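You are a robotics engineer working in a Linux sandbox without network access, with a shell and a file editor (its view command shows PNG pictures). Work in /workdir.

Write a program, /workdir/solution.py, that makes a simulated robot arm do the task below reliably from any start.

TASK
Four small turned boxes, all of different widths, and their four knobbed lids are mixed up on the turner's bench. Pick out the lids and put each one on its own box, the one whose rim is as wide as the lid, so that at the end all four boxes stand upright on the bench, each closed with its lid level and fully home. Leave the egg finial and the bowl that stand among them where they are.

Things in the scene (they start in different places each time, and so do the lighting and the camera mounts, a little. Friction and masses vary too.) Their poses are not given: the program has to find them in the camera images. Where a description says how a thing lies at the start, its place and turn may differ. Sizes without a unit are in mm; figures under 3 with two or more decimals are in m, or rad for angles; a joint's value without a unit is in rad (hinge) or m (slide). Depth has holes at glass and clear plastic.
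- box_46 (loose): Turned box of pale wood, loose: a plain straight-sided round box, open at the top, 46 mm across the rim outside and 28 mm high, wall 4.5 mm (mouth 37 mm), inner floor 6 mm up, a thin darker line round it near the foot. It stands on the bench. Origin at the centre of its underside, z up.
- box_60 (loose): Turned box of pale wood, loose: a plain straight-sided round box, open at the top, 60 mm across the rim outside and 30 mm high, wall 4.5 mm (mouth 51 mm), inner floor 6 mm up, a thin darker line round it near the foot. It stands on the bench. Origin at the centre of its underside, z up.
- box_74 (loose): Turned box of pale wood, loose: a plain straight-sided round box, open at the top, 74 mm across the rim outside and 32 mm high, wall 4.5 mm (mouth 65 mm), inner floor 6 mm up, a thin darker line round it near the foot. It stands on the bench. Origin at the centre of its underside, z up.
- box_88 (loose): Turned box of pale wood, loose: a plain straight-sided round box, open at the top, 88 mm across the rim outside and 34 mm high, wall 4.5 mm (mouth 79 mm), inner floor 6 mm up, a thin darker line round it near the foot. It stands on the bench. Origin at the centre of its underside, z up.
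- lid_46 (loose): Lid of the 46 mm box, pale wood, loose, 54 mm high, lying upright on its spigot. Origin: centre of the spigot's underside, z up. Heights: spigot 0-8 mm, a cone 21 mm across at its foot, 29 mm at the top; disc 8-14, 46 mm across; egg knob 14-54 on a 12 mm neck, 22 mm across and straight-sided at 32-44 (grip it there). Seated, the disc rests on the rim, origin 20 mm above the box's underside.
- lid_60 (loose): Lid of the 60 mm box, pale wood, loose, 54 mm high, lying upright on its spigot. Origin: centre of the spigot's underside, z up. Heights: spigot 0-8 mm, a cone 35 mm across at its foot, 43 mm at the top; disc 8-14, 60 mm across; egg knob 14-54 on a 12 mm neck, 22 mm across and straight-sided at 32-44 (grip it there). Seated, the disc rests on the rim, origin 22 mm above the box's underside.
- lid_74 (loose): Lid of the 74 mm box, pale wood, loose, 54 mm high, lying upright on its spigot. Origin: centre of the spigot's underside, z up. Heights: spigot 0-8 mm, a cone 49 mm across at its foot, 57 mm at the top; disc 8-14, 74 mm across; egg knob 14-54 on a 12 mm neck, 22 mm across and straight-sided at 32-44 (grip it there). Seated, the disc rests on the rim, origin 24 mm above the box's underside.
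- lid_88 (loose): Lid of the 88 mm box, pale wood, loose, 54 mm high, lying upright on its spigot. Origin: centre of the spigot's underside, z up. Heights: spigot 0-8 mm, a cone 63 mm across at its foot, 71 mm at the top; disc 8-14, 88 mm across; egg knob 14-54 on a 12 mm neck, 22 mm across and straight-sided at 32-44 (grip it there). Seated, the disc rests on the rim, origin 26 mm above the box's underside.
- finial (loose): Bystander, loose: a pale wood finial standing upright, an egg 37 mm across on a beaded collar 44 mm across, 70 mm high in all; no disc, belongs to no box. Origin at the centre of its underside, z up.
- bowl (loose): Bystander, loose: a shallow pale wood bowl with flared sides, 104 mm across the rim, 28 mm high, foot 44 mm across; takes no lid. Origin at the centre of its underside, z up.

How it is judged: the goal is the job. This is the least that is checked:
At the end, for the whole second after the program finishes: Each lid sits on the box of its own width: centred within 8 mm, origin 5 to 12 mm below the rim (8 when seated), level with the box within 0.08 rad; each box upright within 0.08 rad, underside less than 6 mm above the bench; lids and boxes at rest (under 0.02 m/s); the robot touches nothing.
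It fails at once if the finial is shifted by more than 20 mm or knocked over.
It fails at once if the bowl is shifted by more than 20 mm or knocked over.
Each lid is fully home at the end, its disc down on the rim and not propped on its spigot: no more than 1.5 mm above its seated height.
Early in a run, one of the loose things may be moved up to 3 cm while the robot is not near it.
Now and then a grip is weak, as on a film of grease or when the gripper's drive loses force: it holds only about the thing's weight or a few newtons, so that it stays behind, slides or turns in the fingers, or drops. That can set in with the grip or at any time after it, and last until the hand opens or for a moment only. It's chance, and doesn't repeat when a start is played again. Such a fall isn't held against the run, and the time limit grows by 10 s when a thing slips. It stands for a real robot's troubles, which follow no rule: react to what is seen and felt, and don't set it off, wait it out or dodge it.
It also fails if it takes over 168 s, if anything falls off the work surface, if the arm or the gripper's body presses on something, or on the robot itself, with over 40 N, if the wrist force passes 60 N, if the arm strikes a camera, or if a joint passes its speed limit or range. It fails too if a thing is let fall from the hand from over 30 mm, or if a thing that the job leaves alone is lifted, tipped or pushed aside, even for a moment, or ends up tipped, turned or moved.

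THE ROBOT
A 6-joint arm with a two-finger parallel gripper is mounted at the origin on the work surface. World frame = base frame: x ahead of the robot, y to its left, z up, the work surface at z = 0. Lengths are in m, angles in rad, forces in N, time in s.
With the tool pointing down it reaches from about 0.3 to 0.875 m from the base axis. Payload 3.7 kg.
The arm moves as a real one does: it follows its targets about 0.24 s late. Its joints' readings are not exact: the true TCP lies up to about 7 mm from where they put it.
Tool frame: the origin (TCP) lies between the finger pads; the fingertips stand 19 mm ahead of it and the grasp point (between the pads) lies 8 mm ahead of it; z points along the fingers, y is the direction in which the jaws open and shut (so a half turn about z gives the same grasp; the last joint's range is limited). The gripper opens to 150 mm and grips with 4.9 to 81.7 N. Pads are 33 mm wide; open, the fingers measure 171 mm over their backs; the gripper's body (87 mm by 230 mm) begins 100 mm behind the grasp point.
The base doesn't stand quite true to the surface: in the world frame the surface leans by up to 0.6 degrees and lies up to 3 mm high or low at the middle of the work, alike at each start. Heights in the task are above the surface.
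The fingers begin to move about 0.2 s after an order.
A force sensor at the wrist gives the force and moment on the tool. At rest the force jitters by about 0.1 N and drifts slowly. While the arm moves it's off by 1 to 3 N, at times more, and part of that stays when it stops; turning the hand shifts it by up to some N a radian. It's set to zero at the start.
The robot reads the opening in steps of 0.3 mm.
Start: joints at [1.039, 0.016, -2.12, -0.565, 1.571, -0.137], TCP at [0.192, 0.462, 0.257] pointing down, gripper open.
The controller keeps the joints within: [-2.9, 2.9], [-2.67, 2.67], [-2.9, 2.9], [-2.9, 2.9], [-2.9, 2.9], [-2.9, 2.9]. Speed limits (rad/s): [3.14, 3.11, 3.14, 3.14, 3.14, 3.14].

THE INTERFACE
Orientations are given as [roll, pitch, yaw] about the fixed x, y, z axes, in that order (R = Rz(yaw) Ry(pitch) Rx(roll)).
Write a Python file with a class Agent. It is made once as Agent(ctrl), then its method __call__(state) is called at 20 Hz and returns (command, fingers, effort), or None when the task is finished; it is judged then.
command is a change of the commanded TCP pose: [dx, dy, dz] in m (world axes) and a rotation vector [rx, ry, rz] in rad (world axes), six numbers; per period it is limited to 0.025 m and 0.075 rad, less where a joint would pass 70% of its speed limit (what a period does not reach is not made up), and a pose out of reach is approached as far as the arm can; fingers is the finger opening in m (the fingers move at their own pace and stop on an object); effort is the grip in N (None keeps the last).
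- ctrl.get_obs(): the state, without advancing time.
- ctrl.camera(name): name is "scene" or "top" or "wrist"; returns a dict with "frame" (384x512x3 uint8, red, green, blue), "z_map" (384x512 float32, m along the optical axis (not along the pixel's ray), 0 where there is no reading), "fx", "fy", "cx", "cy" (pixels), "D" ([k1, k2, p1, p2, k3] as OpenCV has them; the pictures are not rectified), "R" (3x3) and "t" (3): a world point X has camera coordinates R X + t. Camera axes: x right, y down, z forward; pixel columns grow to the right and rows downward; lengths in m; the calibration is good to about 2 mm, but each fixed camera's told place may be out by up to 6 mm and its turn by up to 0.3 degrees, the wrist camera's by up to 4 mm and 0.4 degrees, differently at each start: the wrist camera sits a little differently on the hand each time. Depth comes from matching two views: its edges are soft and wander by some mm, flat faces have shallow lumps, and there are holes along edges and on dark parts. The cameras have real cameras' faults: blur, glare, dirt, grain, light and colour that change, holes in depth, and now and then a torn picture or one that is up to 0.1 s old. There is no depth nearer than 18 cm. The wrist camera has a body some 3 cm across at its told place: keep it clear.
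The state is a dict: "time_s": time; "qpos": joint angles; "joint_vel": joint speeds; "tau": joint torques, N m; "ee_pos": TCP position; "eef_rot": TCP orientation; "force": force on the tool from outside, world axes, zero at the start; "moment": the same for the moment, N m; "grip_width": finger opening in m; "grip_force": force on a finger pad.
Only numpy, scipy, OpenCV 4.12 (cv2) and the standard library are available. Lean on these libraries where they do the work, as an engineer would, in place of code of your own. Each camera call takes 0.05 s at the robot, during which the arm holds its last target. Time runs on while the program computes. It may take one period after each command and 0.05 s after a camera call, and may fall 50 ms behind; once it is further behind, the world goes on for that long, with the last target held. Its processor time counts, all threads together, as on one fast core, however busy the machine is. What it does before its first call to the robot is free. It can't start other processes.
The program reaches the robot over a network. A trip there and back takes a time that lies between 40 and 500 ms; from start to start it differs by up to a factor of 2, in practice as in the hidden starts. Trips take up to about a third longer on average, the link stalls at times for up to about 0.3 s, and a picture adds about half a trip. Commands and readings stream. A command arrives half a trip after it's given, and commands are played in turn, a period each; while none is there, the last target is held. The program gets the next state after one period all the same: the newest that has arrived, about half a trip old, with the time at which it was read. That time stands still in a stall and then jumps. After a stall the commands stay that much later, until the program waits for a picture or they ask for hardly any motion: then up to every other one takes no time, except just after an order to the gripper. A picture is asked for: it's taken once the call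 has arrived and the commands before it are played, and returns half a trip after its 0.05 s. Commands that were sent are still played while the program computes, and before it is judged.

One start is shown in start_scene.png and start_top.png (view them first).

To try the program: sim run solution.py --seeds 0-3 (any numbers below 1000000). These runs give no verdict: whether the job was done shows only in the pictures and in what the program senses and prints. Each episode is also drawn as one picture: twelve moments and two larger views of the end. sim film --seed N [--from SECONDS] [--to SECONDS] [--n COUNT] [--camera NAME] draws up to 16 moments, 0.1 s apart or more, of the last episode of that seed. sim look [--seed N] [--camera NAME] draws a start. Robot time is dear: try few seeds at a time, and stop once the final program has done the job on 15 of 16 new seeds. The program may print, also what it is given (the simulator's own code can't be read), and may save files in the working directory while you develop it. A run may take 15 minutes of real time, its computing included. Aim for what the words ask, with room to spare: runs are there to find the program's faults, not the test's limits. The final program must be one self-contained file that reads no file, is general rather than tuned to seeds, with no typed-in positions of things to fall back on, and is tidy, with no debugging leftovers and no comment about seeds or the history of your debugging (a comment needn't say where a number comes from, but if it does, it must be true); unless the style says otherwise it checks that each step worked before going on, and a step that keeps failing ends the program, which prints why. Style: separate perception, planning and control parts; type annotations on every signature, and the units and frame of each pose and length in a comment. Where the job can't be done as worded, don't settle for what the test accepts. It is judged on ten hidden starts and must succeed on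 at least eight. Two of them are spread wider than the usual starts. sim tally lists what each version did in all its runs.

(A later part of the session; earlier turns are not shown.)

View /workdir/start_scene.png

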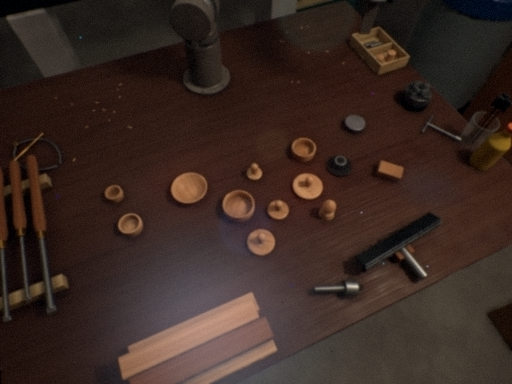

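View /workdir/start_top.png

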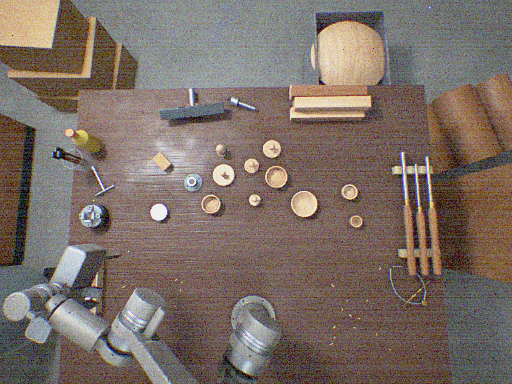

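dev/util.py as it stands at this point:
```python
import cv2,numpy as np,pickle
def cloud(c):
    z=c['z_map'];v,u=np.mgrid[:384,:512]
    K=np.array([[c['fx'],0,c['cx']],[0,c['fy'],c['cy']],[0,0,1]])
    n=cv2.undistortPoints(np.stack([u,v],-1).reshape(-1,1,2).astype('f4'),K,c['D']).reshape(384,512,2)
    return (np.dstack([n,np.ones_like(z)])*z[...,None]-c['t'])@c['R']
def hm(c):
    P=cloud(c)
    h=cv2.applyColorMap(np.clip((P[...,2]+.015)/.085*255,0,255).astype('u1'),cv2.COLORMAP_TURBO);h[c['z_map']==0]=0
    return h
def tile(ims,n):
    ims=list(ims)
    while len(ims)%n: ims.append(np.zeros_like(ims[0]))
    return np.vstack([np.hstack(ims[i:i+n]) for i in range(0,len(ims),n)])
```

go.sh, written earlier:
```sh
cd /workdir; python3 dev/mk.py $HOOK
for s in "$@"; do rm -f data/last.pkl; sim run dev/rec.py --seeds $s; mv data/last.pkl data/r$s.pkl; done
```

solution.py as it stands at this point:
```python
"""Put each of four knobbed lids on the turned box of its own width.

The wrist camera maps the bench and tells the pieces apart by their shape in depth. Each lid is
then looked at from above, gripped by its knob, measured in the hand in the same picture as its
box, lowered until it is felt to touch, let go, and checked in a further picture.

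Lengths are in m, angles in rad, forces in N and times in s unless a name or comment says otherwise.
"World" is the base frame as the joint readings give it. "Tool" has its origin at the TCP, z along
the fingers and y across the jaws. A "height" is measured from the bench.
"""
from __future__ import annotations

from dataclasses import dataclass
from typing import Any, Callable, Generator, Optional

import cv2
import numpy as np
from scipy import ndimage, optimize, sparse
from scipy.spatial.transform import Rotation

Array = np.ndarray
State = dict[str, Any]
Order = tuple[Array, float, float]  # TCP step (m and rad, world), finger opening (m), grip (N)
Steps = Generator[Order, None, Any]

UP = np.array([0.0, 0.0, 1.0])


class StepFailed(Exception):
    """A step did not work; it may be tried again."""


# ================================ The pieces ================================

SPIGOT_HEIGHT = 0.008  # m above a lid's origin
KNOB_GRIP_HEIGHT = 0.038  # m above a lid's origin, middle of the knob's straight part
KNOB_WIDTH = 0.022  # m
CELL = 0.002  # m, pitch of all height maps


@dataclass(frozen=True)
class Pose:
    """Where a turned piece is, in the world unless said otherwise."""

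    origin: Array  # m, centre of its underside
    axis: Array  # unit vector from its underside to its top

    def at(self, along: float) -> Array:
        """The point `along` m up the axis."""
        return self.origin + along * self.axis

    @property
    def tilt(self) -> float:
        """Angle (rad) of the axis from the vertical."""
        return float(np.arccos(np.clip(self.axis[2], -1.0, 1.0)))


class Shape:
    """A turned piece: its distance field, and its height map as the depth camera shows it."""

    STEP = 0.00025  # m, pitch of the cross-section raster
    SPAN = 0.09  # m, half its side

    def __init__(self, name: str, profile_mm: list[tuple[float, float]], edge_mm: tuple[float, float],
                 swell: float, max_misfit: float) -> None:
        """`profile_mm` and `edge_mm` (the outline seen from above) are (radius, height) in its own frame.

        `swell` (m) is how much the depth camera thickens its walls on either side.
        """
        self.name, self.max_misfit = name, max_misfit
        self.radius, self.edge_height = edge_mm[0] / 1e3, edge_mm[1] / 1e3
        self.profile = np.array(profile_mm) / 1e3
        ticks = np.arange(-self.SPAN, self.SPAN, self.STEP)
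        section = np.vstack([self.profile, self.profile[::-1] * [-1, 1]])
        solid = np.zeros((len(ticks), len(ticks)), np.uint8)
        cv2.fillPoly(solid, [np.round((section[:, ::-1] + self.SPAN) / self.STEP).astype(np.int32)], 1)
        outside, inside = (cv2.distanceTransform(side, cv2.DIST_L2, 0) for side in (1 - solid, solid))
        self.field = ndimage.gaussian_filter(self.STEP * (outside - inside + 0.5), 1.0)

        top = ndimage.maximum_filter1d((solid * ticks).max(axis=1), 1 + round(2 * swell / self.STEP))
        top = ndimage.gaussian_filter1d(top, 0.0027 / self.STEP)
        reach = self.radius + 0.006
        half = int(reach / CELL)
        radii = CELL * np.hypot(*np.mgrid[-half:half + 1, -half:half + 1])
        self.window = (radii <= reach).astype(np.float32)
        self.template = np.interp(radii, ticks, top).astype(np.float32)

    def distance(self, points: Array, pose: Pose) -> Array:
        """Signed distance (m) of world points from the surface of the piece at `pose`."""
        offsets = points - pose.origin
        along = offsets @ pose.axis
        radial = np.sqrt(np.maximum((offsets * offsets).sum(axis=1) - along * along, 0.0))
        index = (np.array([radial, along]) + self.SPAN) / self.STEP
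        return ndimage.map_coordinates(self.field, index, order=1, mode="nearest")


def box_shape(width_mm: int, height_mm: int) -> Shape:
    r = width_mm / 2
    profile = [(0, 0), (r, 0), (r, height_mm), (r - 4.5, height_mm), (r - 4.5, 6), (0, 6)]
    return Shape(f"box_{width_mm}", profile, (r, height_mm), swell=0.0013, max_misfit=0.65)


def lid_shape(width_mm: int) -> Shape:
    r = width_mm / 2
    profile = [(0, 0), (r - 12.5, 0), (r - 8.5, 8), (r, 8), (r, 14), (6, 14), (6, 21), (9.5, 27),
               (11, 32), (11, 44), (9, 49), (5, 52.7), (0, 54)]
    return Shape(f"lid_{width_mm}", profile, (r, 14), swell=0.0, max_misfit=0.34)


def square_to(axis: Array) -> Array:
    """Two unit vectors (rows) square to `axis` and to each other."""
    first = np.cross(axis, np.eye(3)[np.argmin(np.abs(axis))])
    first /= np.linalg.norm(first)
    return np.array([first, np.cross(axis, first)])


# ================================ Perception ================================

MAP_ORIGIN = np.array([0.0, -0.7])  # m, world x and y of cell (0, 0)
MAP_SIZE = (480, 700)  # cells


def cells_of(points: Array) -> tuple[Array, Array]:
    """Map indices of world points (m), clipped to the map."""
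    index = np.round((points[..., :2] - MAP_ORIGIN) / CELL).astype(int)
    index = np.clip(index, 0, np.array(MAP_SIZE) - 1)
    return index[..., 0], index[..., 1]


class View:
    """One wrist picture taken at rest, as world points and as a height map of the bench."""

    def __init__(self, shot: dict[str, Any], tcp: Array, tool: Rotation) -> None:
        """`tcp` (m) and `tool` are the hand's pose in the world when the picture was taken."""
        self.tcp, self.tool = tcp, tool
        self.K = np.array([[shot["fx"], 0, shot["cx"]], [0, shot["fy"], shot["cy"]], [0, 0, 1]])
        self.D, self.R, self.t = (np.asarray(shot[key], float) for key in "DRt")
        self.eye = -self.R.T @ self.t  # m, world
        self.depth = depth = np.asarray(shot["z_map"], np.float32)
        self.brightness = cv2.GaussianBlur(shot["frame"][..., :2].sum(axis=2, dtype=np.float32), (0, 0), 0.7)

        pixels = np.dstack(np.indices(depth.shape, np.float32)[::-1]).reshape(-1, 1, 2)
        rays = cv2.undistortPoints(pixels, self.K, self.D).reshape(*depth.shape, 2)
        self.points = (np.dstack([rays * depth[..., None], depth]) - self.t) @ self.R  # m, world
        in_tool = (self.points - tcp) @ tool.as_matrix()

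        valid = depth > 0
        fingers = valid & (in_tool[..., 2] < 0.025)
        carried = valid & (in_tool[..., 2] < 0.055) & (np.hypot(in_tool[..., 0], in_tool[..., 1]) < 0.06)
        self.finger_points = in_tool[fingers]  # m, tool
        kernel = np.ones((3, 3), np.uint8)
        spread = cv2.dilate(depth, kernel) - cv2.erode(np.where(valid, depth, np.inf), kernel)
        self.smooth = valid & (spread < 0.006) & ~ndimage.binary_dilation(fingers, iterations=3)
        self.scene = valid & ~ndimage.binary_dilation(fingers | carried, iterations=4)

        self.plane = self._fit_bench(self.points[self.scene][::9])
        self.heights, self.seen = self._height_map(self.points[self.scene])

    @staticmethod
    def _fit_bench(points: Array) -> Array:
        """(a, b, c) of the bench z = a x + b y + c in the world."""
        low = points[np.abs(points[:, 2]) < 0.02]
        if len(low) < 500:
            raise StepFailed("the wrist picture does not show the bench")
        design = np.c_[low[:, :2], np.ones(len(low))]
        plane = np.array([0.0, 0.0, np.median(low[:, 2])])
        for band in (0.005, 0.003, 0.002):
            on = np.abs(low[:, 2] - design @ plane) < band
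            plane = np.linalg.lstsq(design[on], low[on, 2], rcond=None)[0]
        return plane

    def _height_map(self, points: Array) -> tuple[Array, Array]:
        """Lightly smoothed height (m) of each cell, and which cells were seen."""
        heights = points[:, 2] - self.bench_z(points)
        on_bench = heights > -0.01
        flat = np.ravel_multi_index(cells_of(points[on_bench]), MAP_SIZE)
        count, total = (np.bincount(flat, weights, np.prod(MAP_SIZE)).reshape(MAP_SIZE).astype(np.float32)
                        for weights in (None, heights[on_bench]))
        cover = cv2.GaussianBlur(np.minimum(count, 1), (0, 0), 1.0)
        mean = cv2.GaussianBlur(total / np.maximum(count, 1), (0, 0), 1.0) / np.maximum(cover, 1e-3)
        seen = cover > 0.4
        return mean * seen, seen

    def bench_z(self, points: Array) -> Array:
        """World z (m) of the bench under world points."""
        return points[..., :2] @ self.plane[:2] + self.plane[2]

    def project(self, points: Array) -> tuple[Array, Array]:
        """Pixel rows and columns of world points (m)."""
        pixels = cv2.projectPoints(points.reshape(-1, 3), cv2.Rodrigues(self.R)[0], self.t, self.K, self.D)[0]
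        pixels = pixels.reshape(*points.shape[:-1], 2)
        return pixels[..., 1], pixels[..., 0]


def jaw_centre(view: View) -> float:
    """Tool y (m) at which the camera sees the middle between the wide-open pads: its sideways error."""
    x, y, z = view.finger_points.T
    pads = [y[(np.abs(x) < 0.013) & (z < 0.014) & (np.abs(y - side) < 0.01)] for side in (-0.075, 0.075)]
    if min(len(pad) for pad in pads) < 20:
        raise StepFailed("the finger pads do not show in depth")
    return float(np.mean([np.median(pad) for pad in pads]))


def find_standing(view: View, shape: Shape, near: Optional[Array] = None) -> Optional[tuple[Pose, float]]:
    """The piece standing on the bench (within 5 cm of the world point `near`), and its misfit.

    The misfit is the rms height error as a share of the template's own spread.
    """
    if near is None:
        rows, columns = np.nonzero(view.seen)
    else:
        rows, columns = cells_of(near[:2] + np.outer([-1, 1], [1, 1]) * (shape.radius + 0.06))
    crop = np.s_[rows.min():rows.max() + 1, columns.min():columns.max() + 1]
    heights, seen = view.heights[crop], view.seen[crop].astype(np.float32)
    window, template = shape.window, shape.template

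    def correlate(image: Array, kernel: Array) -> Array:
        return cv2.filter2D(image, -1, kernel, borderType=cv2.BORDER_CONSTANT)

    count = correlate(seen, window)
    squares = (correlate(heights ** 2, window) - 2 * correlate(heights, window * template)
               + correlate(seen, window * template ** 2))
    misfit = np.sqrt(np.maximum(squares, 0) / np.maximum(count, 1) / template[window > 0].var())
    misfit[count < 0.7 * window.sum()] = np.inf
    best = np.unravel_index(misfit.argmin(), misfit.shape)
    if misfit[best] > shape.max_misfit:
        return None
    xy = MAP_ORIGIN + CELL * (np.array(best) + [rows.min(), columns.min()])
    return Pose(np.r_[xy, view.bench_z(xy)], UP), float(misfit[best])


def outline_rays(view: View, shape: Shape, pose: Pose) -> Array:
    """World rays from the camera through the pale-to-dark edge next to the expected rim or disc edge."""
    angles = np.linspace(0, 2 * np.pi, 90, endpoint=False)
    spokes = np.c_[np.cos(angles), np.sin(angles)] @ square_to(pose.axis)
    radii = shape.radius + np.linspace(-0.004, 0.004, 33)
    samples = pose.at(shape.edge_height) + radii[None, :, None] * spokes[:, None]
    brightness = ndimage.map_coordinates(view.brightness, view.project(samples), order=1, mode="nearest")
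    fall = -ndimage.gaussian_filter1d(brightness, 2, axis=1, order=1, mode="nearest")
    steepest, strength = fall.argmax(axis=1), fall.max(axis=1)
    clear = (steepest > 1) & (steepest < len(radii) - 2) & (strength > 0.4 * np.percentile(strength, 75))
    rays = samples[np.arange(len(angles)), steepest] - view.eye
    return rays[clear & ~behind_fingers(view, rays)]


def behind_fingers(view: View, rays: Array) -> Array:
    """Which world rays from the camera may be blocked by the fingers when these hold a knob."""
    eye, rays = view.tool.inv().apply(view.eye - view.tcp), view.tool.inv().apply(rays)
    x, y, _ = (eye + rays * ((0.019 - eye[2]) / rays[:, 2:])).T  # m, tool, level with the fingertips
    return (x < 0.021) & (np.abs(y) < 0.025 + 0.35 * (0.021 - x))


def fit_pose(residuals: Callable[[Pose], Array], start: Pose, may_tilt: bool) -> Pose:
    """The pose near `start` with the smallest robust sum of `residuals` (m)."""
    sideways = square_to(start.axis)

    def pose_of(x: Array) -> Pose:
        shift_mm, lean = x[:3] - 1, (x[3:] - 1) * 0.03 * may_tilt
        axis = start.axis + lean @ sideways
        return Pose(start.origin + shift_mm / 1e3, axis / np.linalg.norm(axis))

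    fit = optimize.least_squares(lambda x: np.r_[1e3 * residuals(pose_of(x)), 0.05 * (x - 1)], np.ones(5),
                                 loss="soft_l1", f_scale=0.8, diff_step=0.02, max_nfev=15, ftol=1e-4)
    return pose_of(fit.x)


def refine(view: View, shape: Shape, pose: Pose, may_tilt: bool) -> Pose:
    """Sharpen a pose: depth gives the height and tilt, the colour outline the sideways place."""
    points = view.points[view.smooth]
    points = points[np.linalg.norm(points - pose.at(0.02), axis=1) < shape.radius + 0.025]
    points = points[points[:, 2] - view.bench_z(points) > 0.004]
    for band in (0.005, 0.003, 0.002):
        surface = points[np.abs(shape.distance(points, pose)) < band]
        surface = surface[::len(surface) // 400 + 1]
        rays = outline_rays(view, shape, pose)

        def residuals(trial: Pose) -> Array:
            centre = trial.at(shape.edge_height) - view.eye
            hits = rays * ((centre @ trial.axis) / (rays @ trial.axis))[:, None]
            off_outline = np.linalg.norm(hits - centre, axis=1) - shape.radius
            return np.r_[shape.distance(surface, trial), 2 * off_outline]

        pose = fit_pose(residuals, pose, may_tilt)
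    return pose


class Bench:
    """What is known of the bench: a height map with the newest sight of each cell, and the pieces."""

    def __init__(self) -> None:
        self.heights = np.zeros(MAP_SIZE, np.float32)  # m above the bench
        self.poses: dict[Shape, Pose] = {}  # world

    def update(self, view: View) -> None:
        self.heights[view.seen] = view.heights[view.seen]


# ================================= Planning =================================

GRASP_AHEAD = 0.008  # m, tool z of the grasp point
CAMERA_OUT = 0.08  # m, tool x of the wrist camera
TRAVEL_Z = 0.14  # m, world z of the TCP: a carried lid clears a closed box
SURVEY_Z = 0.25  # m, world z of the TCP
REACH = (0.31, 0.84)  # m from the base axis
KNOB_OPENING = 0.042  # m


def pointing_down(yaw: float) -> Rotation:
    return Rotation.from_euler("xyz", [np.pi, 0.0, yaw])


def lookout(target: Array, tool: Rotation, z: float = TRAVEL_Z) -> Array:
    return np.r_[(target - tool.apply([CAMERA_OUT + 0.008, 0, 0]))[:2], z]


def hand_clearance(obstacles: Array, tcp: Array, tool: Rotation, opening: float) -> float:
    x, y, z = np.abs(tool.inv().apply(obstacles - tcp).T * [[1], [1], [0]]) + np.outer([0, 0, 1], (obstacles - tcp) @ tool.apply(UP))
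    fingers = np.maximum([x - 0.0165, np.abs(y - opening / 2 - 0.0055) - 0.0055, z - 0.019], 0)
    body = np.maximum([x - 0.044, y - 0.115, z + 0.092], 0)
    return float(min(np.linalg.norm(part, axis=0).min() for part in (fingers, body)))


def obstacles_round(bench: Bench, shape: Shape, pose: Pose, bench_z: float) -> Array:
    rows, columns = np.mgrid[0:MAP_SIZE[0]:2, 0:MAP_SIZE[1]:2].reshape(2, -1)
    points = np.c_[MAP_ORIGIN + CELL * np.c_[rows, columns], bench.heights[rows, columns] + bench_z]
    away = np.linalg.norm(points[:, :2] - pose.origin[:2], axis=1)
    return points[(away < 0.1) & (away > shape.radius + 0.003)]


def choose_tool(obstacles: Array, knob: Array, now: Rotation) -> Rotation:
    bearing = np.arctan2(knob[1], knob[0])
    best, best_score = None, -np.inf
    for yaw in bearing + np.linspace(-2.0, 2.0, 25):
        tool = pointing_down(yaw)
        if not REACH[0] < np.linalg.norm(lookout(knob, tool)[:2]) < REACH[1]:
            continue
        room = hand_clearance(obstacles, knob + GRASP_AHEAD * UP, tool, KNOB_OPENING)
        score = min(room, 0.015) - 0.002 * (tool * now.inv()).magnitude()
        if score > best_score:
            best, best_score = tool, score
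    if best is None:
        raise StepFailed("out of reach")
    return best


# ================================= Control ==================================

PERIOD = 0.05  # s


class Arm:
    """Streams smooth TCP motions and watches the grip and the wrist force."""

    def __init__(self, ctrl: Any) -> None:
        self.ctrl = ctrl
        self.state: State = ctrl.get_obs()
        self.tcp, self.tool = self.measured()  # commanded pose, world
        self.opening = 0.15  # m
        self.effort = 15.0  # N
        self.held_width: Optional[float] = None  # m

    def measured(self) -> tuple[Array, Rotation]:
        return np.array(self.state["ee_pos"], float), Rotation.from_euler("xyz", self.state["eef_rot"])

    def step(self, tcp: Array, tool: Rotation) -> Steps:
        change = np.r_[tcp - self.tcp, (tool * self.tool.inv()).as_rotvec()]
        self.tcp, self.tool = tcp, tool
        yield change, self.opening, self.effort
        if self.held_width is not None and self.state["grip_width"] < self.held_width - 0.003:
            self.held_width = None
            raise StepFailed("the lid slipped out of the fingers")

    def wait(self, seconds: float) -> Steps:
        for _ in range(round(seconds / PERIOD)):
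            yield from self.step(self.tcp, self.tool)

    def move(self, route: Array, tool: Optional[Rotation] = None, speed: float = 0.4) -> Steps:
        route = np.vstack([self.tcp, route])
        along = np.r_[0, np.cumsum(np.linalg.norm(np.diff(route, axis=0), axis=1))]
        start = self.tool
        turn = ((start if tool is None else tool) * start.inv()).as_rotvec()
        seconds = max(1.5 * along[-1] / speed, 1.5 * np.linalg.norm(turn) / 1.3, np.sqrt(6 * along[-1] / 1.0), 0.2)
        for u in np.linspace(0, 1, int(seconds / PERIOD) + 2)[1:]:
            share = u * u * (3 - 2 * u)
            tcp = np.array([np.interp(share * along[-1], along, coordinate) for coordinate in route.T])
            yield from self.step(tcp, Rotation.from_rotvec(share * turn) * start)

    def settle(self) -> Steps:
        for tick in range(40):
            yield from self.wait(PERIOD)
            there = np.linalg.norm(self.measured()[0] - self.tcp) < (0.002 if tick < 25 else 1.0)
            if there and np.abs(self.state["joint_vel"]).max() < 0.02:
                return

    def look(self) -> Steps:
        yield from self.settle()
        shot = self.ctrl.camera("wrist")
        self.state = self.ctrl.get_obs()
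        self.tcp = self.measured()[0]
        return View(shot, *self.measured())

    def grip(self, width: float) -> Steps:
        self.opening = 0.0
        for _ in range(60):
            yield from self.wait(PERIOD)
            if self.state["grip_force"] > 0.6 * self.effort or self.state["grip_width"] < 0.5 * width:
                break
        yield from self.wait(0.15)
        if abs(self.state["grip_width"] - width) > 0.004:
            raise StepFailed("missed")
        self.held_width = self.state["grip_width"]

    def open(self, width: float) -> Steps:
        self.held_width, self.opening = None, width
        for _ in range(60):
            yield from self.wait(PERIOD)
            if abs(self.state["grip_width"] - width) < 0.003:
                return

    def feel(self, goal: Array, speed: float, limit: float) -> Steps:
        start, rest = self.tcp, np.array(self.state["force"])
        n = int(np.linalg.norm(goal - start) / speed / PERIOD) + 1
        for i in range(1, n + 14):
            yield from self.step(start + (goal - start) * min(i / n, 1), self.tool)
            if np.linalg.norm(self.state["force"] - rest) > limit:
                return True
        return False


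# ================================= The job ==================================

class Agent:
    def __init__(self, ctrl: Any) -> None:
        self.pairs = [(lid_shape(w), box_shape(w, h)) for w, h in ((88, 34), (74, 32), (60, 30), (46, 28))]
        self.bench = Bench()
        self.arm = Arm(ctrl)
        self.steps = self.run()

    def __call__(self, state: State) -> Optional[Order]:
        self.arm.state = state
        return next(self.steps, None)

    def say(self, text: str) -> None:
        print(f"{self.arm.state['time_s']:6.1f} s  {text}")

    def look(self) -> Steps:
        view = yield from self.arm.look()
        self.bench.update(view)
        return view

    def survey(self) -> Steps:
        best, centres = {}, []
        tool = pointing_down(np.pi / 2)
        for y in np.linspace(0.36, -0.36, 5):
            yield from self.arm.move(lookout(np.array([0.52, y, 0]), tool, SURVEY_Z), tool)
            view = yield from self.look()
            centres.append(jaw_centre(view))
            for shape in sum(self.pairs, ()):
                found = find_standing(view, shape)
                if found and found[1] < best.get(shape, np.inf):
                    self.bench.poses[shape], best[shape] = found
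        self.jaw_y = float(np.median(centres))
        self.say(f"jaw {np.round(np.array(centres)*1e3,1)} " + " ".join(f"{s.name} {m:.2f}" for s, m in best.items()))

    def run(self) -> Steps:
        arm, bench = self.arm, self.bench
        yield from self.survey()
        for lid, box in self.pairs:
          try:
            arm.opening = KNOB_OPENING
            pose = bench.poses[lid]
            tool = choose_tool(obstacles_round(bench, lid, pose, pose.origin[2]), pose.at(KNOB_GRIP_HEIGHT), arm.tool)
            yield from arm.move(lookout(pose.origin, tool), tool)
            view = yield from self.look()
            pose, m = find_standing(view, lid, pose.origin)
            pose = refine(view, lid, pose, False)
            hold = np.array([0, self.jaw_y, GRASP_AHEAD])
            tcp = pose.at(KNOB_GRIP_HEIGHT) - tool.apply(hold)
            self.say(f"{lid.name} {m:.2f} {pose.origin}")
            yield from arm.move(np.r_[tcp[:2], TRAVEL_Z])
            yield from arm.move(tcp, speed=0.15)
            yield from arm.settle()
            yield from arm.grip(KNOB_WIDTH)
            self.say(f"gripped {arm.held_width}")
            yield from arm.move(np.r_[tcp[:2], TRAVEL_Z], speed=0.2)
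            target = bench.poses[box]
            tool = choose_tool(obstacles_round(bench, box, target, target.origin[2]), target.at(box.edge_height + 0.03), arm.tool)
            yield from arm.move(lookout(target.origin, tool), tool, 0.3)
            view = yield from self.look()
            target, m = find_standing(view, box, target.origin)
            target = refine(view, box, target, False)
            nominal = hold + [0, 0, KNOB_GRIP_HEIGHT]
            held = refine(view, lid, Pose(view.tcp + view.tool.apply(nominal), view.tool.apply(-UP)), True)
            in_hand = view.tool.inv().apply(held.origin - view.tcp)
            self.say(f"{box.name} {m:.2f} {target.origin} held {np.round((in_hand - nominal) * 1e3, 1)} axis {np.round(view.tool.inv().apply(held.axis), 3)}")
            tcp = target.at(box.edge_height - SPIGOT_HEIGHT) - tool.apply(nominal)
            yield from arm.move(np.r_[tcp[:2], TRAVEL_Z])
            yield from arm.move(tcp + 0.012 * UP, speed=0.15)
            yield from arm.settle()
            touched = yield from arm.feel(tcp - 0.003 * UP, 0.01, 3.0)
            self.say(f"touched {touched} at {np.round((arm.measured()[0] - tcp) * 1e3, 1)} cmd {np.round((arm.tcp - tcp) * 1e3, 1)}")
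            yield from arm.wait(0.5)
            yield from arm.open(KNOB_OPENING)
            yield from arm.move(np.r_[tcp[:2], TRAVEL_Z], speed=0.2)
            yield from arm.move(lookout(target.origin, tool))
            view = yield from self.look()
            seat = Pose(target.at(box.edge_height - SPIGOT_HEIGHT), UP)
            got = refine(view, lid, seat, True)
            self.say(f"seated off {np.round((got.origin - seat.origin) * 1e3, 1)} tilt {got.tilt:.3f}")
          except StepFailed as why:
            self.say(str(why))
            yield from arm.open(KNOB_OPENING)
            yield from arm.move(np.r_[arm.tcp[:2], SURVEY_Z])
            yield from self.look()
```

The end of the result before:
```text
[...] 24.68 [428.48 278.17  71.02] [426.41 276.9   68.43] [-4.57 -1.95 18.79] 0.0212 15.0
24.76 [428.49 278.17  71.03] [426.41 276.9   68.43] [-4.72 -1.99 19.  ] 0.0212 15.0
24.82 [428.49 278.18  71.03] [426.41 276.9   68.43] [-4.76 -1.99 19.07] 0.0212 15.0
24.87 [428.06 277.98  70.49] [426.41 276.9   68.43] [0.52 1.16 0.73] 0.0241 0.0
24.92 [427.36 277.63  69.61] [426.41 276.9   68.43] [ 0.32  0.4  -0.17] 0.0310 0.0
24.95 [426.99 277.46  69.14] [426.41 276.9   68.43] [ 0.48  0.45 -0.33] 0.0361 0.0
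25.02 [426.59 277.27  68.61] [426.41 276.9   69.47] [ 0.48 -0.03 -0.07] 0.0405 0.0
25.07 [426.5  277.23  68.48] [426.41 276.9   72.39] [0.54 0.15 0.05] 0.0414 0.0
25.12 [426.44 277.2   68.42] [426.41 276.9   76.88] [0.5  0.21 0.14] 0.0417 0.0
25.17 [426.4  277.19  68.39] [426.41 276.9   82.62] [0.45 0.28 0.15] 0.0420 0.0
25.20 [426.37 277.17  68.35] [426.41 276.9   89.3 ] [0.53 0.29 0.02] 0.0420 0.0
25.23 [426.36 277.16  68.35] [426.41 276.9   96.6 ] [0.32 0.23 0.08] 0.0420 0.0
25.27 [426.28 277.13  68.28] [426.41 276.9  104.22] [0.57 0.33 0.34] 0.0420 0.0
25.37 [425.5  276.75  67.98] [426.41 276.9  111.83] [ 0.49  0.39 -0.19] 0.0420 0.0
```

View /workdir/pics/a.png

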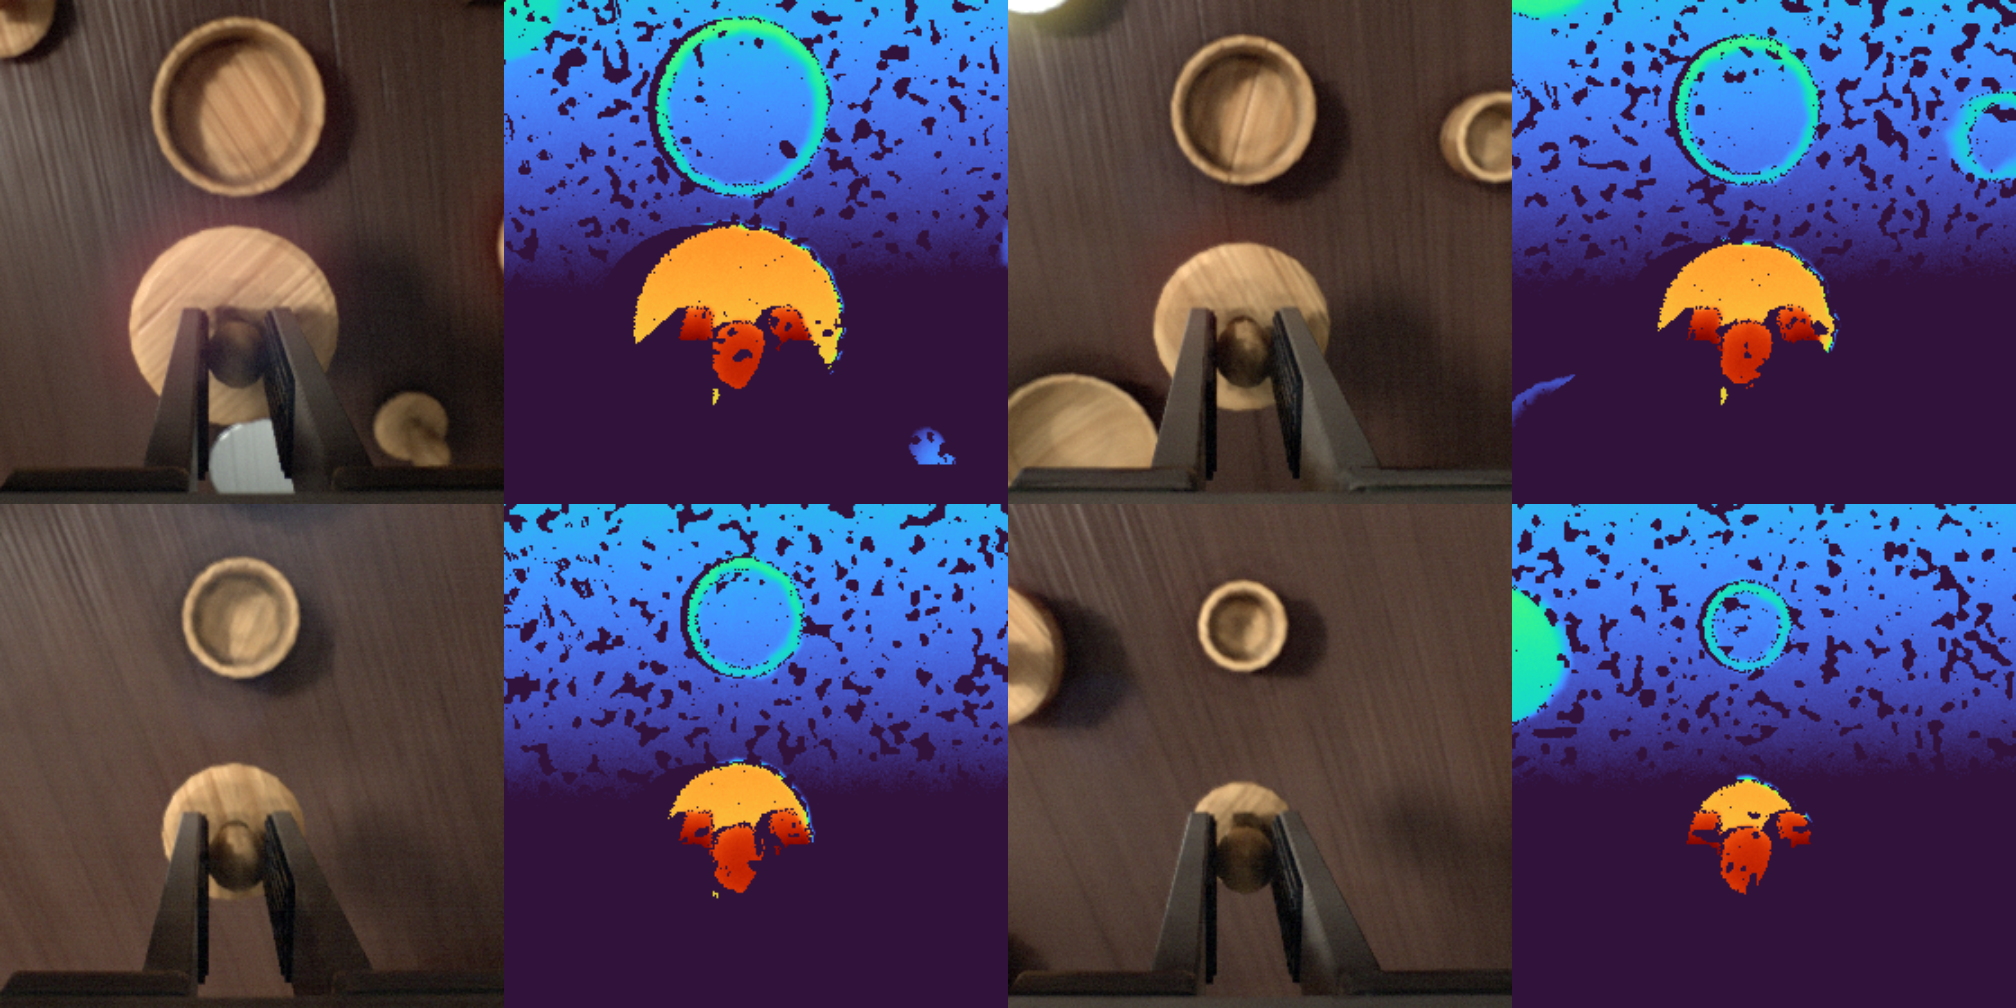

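```bash
cd /workdir; sed -i 's/arm.feel(tcp - 0.003 \* UP/arm.feel(tcp - 0.001 * UP/' solution.py; bash dev/go.sh 10 11 12 13
```

```text
seed 10: ran (79.33 s, 1.72 s of it while the program computed)
  peaks (forces smoothed over 0.04 s; joint_speed as a share of its limit): {'wrist_N': 19.75, 'joint_speed': 0.32}
  printed:
      11.4 s  jaw [-3.7 -3.6 -3.4 -3.5 -3.5] box_74 0.34 lid_60 0.17 box_60 0.40 lid_74 0.16 box_46 0.42 lid_88 0.17 box_88 0.31 lid_46 0.18
      13.6 s  lid_88 0.14 [ 4.08060427e-01 -3.85587911e-01 -1.27122399e-04]
      16.8 s  gripped 0.021158
      19.8 s  box_88 0.33 [ 0.65613128 -0.18230693 -0.00164914] held [ 0.  -0.5  0.7] axis [-0.005  0.001 -1.   ]
      23.7 s  touched True at [ 0.5  0.1 -0.4] cmd [ 0.  0. -1.]
      27.1 s  seated off [-0.5  0.6 -0.2] tilt 0.011
      29.3 s  lid_74 0.14 [ 0.53542377 -0.09525854 -0.00110368]
      32.5 s  gripped 0.021158
      36.5 s  box_74 0.35 [ 0.3608844   0.33233002 -0.00171103] held [-1.   0.   2.1] axis [ 0.012 -0.001 -1.   ]
      40.1 s  touched True at [0.  0.3 1.5] cmd [ 0.  0. -1.]
      43.5 s  seated off [-0.3  1.2 -0.3] tilt 0.009
      46.0 s  lid_60 0.12 [ 0.59959705  0.09840495 -0.00224339]
      49.1 s  gripped 0.021158
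      52.1 s  box_60 0.38 [ 0.5277804   0.35478722 -0.00271705] held [-0.9  0.   0.2] axis [ 0.033 -0.007 -0.999]
      56.0 s  touched True at [ 0.1  0.3 -0.2] cmd [ 0.  0. -1.]
      59.6 s  seated off [-1.1  1.  -0.3] tilt 0.006
      63.6 s  lid_46 0.13 [ 0.53395788 -0.41971387 -0.00108561]
      66.7 s  gripped 0.021456
      70.3 s  box_46 0.44 [ 0.51305183  0.03683575 -0.00119768] held [-1.4  0.1 -0.7] axis [ 0.103 -0.011 -0.995]
      74.3 s  touched True at [ 0.2  0.3 -0.4] cmd [ 0.  0. -1.]
      77.8 s  seated off [-0.6  0.8 -0.5] tilt 0.012
seed 10 drawn, picture: /workdir/pics/film_6_10.png
1 run
seed 11: ran (75.46 s, 1.84 s of it while the program computed)
  peaks (forces smoothed over 0.04 s; joint_speed as a share of its limit): {'wrist_N': 8.07, 'joint_speed': 0.32}
  printed:
      10.8 s  jaw [0.4 0.6 0.5 0.4 0.6] box_60 0.37 lid_46 0.17 lid_88 0.19 box_46 0.31 box_74 0.37 lid_60 0.15 box_88 0.31 lid_74 0.17
      13.7 s  lid_88 0.19 [ 0.67313756  0.08319092 -0.00207308]
      16.9 s  gripped 0.021456
      21.8 s  box_88 0.31 [ 4.93985220e-01 -4.42239531e-01 -1.67689749e-04] held [-0.3  0.3  0.6] axis [ 0.002 -0.001 -1.   ]
      25.4 s  touched True at [-0.1 -0.4  0. ] cmd [ 0.  0. -1.]
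      28.6 s  seated off [ 0.3 -1.3 -0.2] tilt 0.005
      30.6 s  lid_74 0.17 [ 4.17312811e-01 -3.11202054e-01  2.33023398e-04]
      33.6 s  gripped 0.021456
      36.2 s  box_74 0.36 [ 5.20914364e-01 -2.64393218e-01 -3.18682241e-04] held [-0.3 -0.   0.7] axis [-0.003 -0.002 -1.   ]
      39.8 s  touched True at [ 0.2 -0.1 -0.1] cmd [ 0.  0. -1.]
      43.0 s  seated off [ 0.9 -0.7 -0.2] tilt 0.005
      44.7 s  lid_60 0.16 [ 0.56319383 -0.16237959 -0.00082115]
      47.7 s  gripped 0.021456
      50.9 s  box_60 0.30 [ 0.42791259  0.18122248 -0.0009826 ] held [-1.2  0.2  0.3] axis [ 0.02  -0.009 -1.   ]
      54.9 s  touched True at [0.2 0.3 0. ] cmd [ 0.  0. -1.]
      58.2 s  seated off [ 0.4  0.1 -0.2] tilt 0.005
      60.2 s  lid_46 0.15 [ 0.57686476  0.16910964 -0.00201307]
      63.2 s  gripped 0.021456
      66.9 s  box_46 0.37 [ 4.61098782e-01 -9.96184007e-02 -3.17731563e-04] held [-1.5 -0.5 -0.7] axis [ 0.083  0.012 -0.996]
      70.7 s  touched True at [ 0.1 -0.4 -0.1] cmd [ 0.  0. -1.]
      74.0 s  seated off [ 0.7 -0.5 -0.3] tilt 0.009
seed 11 drawn, picture: /workdir/pics/film_7_11.png
1 run
seed 12: ran (80.95 s, 1.85 s of it while the program computed)
  peaks (forces smoothed over 0.04 s; joint_speed as a share of its limit): {'wrist_N': 8.63, 'joint_speed': 0.32}
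  printed:
      11.3 s  jaw [-1.3 -1.  -1.2 -1.1 -0.9] lid_88 0.20 box_88 0.41 box_60 0.42 lid_46 0.16 box_74 0.34 lid_74 0.15 box_46 0.42 lid_60 0.19
      14.8 s  lid_88 0.20 [ 0.61090667  0.23837229 -0.00111883]
      18.0 s  gripped 0.021158
      20.7 s  box_88 0.41 [ 0.44992323  0.31336869 -0.00073384] held [-1.5 -0.4 -0. ] axis [ 0.006  0.01  -1.   ]
      24.4 s  touched True at [-0.   0.1  0.2] cmd [ 0.  0. -1.]
      27.9 s  seated off [-0.5 -0.   0.3] tilt 0.013
      31.3 s  lid_74 0.18 [ 5.49176130e-01 -2.69617386e-01  4.76821045e-04]
      34.5 s  gripped 0.021456
      37.4 s  box_74 0.43 [4.89018391e-01 1.43315760e-02 2.85695289e-04] held [-0.9 -0.2 -0.4] axis [ 0.005 -0.    -1.   ]
      41.2 s  touched True at [0.1 0.3 0. ] cmd [ 0.  0. -1.]
      44.7 s  seated off [0.2 0.6 0.2] tilt 0.004
      47.3 s  lid_60 0.19 [ 0.44698531 -0.3481402   0.00112795]
      50.4 s  gripped 0.021158
      54.4 s  box_60 0.37 [ 0.53411116  0.19982504 -0.00070765] held [-1.2  0.  -0.6] axis [ 0.028 -0.013 -1.   ]
      58.2 s  touched True at [0.2 0.4 0.1] cmd [ 0.  0. -1.]
      61.7 s  seated off [-0.3  0.9  0.3] tilt 0.011
      64.1 s  lid_46 0.21 [ 0.34684454  0.44833359 -0.00103757]
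      67.3 s  gripped 0.021158
      72.2 s  box_46 0.40 [ 6.28486483e-01 -3.17271647e-02 -3.85677455e-04] held [-1.4  2.5 -1.5] axis [ 0.08  -0.018 -0.997]
      76.1 s  touched True at [ 0.3 -0.3 -0.3] cmd [ 0.  0. -1.]
      79.4 s  seated off [-0.2 -0.4 -0.2] tilt 0.006
seed 12 drawn, picture: /workdir/pics/film_8_12.png
1 run
seed 13: ran (80.65 s, 1.88 s of it while the program computed)
  peaks (forces smoothed over 0.04 s; joint_speed as a share of its limit): {'wrist_N': 7.58, 'joint_speed': 0.32}
  printed:
      11.4 s  jaw [1.2 1.4 1.3 1.4 1.3] lid_88 0.18 box_74 0.29 lid_46 0.17 box_88 0.40 lid_74 0.11 box_46 0.32 box_60 0.35 lid_60 0.19
      14.7 s  lid_88 0.18 [0.427055   0.15663285 0.00198236]
      17.8 s  gripped 0.021456
      20.7 s  box_88 0.44 [6.54020744e-01 1.76409137e-01 3.29311143e-04] held [-1.  -0.2  0.8] axis [-0.005 -0.001 -1.   ]
      24.7 s  touched True at [ 0.3 -0.1  0. ] cmd [ 0.  0. -1.]
      28.1 s  seated off [ 0.7 -0.5  0.1] tilt 0.005
      30.2 s  lid_74 0.15 [0.58274495 0.02039518 0.0014051 ]
      33.3 s  gripped 0.021456
      36.7 s  box_74 0.36 [0.35721401 0.34741663 0.00150072] held [-0.7  0.1  0.6] axis [ 0.008  0.001 -1.   ]
      40.7 s  touched True at [ 0.2  0.3 -0. ] cmd [ 0.  0. -1.]
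      44.1 s  seated off [ 0.3  0.6 -0.1] tilt 0.006
      48.0 s  lid_60 0.18 [ 0.50848943 -0.37554316  0.00248205]
      51.1 s  gripped 0.021456
      53.8 s  box_60 0.39 [ 0.40148355 -0.205138    0.00304576] held [-0.2  0.4  0.3] axis [ 0.031 -0.012 -0.999]
      57.6 s  touched True at [-0.1  0.1 -0.1] cmd [ 0.  0. -1.]
      60.9 s  seated off [ 0.9 -0.2 -0. ] tilt 0.013
      64.2 s  lid_46 0.16 [4.95943160e-01 3.72891802e-01 1.26082431e-04]
      67.5 s  gripped 0.021158
      72.0 s  box_46 0.42 [ 0.5208378  -0.1111478   0.00206761] held [-3.5 -1.5 -0.4] axis [ 0.062 -0.027 -0.998]
      75.8 s  touched True at [ 0.1 -0.5 -0.4] cmd [ 0.  0. -1.]
      79.2 s  seated off [ 0.4 -0.7 -0.1] tilt 0.009
seed 13 drawn, picture: /workdir/pics/film_9_13.png
1 run
```

```bash
cd /workdir; cat > dev/hook_drop.py <<'E'

def _run(self):
    arm,bench=self.arm,self.bench
    yield from self.survey()
    rng=np.random.default_rng(int(bench.poses[self.pairs[0][0]].origin[0]*1e5))
    alive=[p[0] for p in self.pairs[::-1]]
    for rep in range(3):
      for lid in list(alive):
        if arm.state['time_s']>150: return
        arm.opening=KNOB_OPENING
        pose=bench.poses[lid]
        tool=choose_tool(obstacles_round(bench,lid,pose,pose.origin[2]),pose.at(KNOB_GRIP_HEIGHT),arm.tool)
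        yield from arm.move(lookout(pose.origin,tool),tool)
        view=yield from self.look()
        f=find_standing(view,lid,pose.origin)
        if not f: alive.remove(lid); continue
        pose=refine(view,lid,f[0],False)
        tcp=pose.at(KNOB_GRIP_HEIGHT)-tool.apply([0,self.jaw_y,GRASP_AHEAD])
        yield from arm.move(np.r_[tcp[:2],TRAVEL_Z]); yield from arm.move(tcp,speed=.2); yield from arm.settle()
        yield from arm.grip(KNOB_WIDTH)
        yield from arm.move(np.r_[tcp[:2],TRAVEL_Z],speed=.2)
        bench.heights[cells_of(pose.origin+np.dstack(np.meshgrid(*[np.arange(-lid.radius,lid.radius,.002)]*2,[0])).reshape(60*0+-1,1,3)[:,0]*0)]=0
        free=ndimage.distance_transform_edt(bench.heights<.006)*CELL
        c=MAP_ORIGIN+CELL*np.argwhere(free>.085); r=np.hypot(*c.T); c=c[(r>.4)&(r<.68)&(abs(c[:,1])<.35)&(c[:,0]>.33)]
        d=np.linalg.norm(c-tcp[:2],axis=1); c=c[np.argsort(abs(d-.15))[0]]
        u=(c-tcp[:2])/np.linalg.norm(c-tcp[:2])
        z=TRAVEL_Z-.012
        yield from arm.move(np.r_[c-.08*u,TRAVEL_Z],speed=.3)
        k=0
        for o in arm.move(np.r_[c+.05*u,z],speed=.2):
            k+=1
            if k==9: arm.held_width=None; arm.opening=KNOB_OPENING
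            yield o
        yield from arm.wait(.5)
        yield from arm.move(lookout(np.r_[c,0],tool,.2))
        view=yield from self.look()
        f=find_standing(view,lid)
        self.say(f"{lid.name} dropped near {c} pic {len(self._c.pics)-1} -> {f and (f[0].origin.round(3),round(f[1],2))}")
        if f: bench.poses[lid]=f[0]
        else: alive.remove(lid)
Agent.run=_run
E
sed -i '/bench.heights\[cells_of/d' dev/hook_drop.py; HOOK=dev/hook_drop.py bash dev/go.sh 13; mv data/r13.pkl data/d13.pkl
```

```text
seed 13: ran (116.87 s, 2.34 s of it while the program computed)
  peaks (forces smoothed over 0.04 s; joint_speed as a share of its limit): {'wrist_N': 1.84, 'joint_speed': 0.33}
  printed:
      11.4 s  jaw [1.2 1.3 1.4 1.4 1.5] lid_88 0.18 box_74 0.29 lid_46 0.17 box_88 0.37 lid_74 0.13 box_46 0.33 box_60 0.35 lid_60 0.18
      23.1 s  lid_46 dropped near [0.606 0.308] pic 6 -> (array([0.608, 0.308, 0.001]), 0.18)
      34.5 s  lid_60 dropped near [ 0.36  -0.346] pic 8 -> None
      45.0 s  lid_74 dropped near [ 0.436 -0.016] pic 10 -> (array([ 0.394, -0.012,  0.003]), 0.14)
      54.8 s  lid_88 dropped near [0.556 0.082] pic 12 -> (array([0.534, 0.09 , 0.002]), 0.18)
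      64.9 s  lid_46 dropped near [0.492 0.332] pic 14 -> (array([0.498, 0.332, 0.001]), 0.12)
      75.4 s  lid_74 dropped near [ 0.594 -0.026] pic 16 -> (array([ 0.598, -0.028,  0.002]), 0.19)
      85.2 s  lid_88 dropped near [0.392 0.142] pic 18 -> (array([0.364, 0.154, 0.003]), 0.13)
      95.1 s  lid_46 dropped near [0.61 0.3 ] pic 20 -> (array([0.608, 0.296, 0.001]), 0.17)
     105.3 s  lid_74 dropped near [ 0.446 -0.014] pic 22 -> (array([0.406, 0.006, 0.003]), 0.15)
     115.3 s  lid_88 dropped near [0.498 0.088] pic 24 -> (array([0.476, 0.098, 0.002]), 0.14)
seed 13 drawn, picture: /workdir/pics/film_10_13.png
1 run
```

```bash
cd /workdir/dev; python3 -c "
from util import *
log,pics=pickle.load(open('../data/d13.pkl','rb'))
c=pics[8][1];f=c['frame'][...,::-1]
cv2.imwrite('../pics/a.png',cv2.resize(tile([f,hm(c)],2),None,fx=1.6,fy=1.6))
from scipy.spatial.transform import Rotation as Ro
from scipy.optimize import least_squares
S=[l[0] for s in (10,12) for l in pickle.load(open('../data/r%d.pkl'%s,'rb'))[0][::20]]
q=np.array([s['qpos'] for s in S]);p=np.array([s['ee_pos'] for s in S])
print(q.min(0),q.max(0))
r=p[:,0]*np.cos(q[:,0])+p[:,1]*np.sin(q[:,0]);t=-p[:,0]*np.sin(q[:,0])+p[:,1]*np.cos(q[:,0])
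print(t.mean(),t.std(),(q[:,1]-q[:,2]+q[:,3]).std(),(q[:,1]-q[:,2]+q[:,3]).mean())
a=q[:,1];b=q[:,1]-q[:,2]
A=np.c_[np.sin(a),np.cos(a),np.sin(b),np.cos(b),np.ones(len(a))]
for y in (r,p[:,2]): k=np.linalg.lstsq(A,y,rcond=None)[0];print(k.round(4),(A@k-y).std())
"; cd ..; sim film --seed 13 --from 31 --to 33 --n 12 --camera wrist
```

View /workdir/pics/a.png

```text
[-1.00666698  0.01620136 -2.57642442 -1.32968178  1.57080953 -2.38087087] [ 1.03920869  0.76110963 -1.58698786 -0.45242721  1.5726557  -0.13679846]
0.06854086044608443 0.00010665558649258841 0.0019272520769529652 1.5704649136865096
[ 0.416   0.002   0.3271 -0.0012  0.2097] 0.0004833233349210541
[3.000e-04 4.172e-01 2.000e-04 3.259e-01 1.450e-02] 0.00039896334888379095
picture: /workdir/pics/part_0_13.png
```

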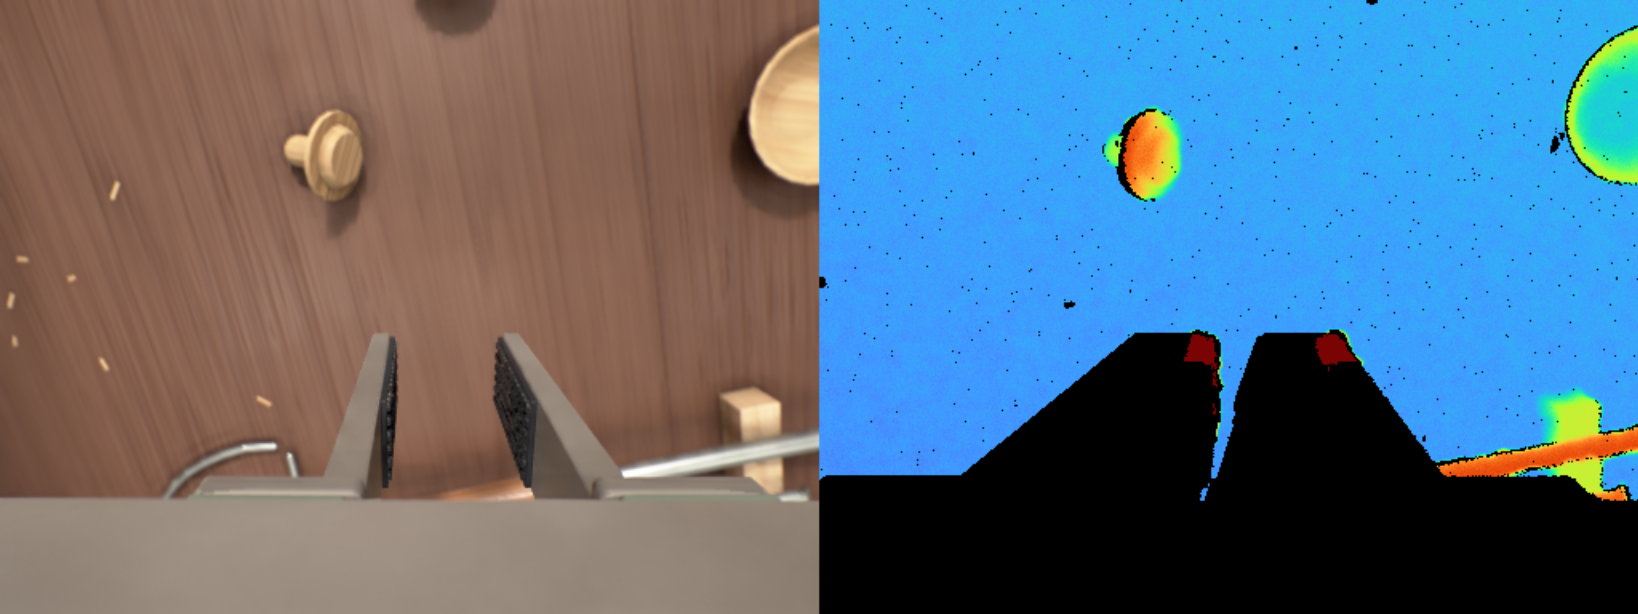

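```bash
cd /workdir/dev; python3 -c "
from util import *
np.set_printoptions(precision=2,suppress=True,linewidth=200)
for s in (1,10,11,12,13):
  try: log,pics=pickle.load(open('../data/r%d.pkl'%s,'rb'))
  except: continue
  print(s,[('%.2f'%st['time_s'],round(st['grip_width']*1e3,1),round(st['grip_force'],1)) for st,p,o in log if o==0 and st['grip_width']<.023 and abs(st['grip_force']-15)>1.5])
log,pics=pickle.load(open('../data/r10.pkl','rb'))
for st,p,o in log:
  if 39.8<st['time_s']<41: print('%.2f'%st['time_s'],st['ee_pos']*1e3,p*1e3,st['force'],'%.4f %.1f'%(st['grip_width'],st['grip_force']))
"
```

```text
1 [('15.78', 21.5, 9.1), ('48.70', 22.9, 0.0), ('67.12', 22.9, 0.3)]
10 [('32.34', 22.9, 0.1), ('32.60', 21.5, 4.4), ('32.65', 21.5, 4.0), ('32.68', 21.5, 4.0), ('32.68', 21.5, 4.0), ('32.68', 21.5, 4.0), ('32.85', 21.5, 4.0), ('32.89', 21.5, 4.0), ('32.93', 21.5, 4.0), ('32.97', 21.5, 4.0), ('33.02', 21.5, 4.0)]
11 [('16.69', 22.9, 0.2), ('47.57', 21.5, 12.6), ('63.06', 22.9, 0.0)]
12 [('17.80', 21.5, 5.0)]
39.83 [363.88 330.82  72.28] [363.99 330.65  67.29] [-0.04  0.09 -0.48] 0.0212 15.0
39.89 [363.89 330.83  71.61] [363.99 330.65  67.29] [-0.38 -0.42 -0.82] 0.0212 15.0
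39.93 [363.89 330.81  71.19] [363.99 330.65  67.29] [-0.57  0.21 -0.69] 0.0212 15.0
39.99 [363.89 330.83  70.62] [363.99 330.65  67.29] [-0.22 -0.07 -0.56] 0.0212 15.0
40.03 [363.89 330.83  70.2 ] [363.99 330.65  67.29] [-0.08 -0.27 -0.56] 0.0212 15.0
40.08 [364.03 330.91  69.84] [363.99 330.65  67.29] [-0.37 -1.    3.26] 0.0212 15.0
40.13 [364.41 331.17  69.77] [363.99 330.65  67.29] [-1.65 -1.9   8.62] 0.0212 15.0
40.18 [364.75 331.41  69.73] [363.99 330.65  67.29] [-2.74 -2.09 12.18] 0.0212 15.0
40.24 [365.08 331.64  69.71] [363.99 330.65  67.29] [-3.59 -2.37 14.76] 0.0212 15.0
40.29 [365.31 331.79  69.7 ] [363.99 330.65  67.29] [-3.4  -2.83 16.  ] 0.0212 15.0
40.34 [365.45 331.89  69.69] [363.99 330.65  67.29] [-3.82 -2.44 16.79] 0.0212 15.0
40.39 [365.55 331.95  69.67] [363.99 330.65  67.29] [-3.91 -3.16 17.38] 0.0212 15.0
40.42 [365.6  331.99  69.68] [363.99 330.65  67.29] [-4.05 -2.96 17.59] 0.0212 15.0
40.44 [365.62 332.01  69.67] [363.99 330.65  67.29] [-4.11 -2.9  17.69] 0.0212 15.0
40.54 [365.71 332.06  69.67] [363.99 330.65  67.29] [-4.   -3.08 17.92] 0.0212 15.0
40.58 [365.72 332.07  69.67] [363.99 330.65  67.29] [-4.08 -3.02 18.03] 0.0212 15.0
40.63 [365.73 332.08  69.66] [363.99 330.65  67.29] [-4.34 -3.19 18.3 ] 0.0212 15.0
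40.67 [365.74 332.08  69.67] [363.99 330.65  67.29] [-4.67 -3.27 18.6 ] 0.0212 15.0
40.73 [365.74 332.08  69.66] [363.99 330.65  67.29] [-4.63 -3.58 18.85] 0.0212 15.0
40.75 [365.74 332.08  69.66] [363.99 330.65  67.29] [-4.62 -3.43 18.97] 0.0212 15.0
40.80 [365.74 332.08  69.66] [363.99 330.65  67.29] [-4.83 -3.4  18.87] 0.0212 15.0
40.88 [365.74 332.08  69.67] [363.99 330.65  67.29] [-4.57 -3.24 18.49] 0.0212 15.0
40.94 [365.73 332.08  69.67] [363.99 330.65  67.29] [-4.7  -3.27 18.72] 0.0212 15.0
40.99 [365.35 331.82  69.15] [363.99 330.65  67.29] [-0.14  0.38  0.56] 0.0241 0.0
```

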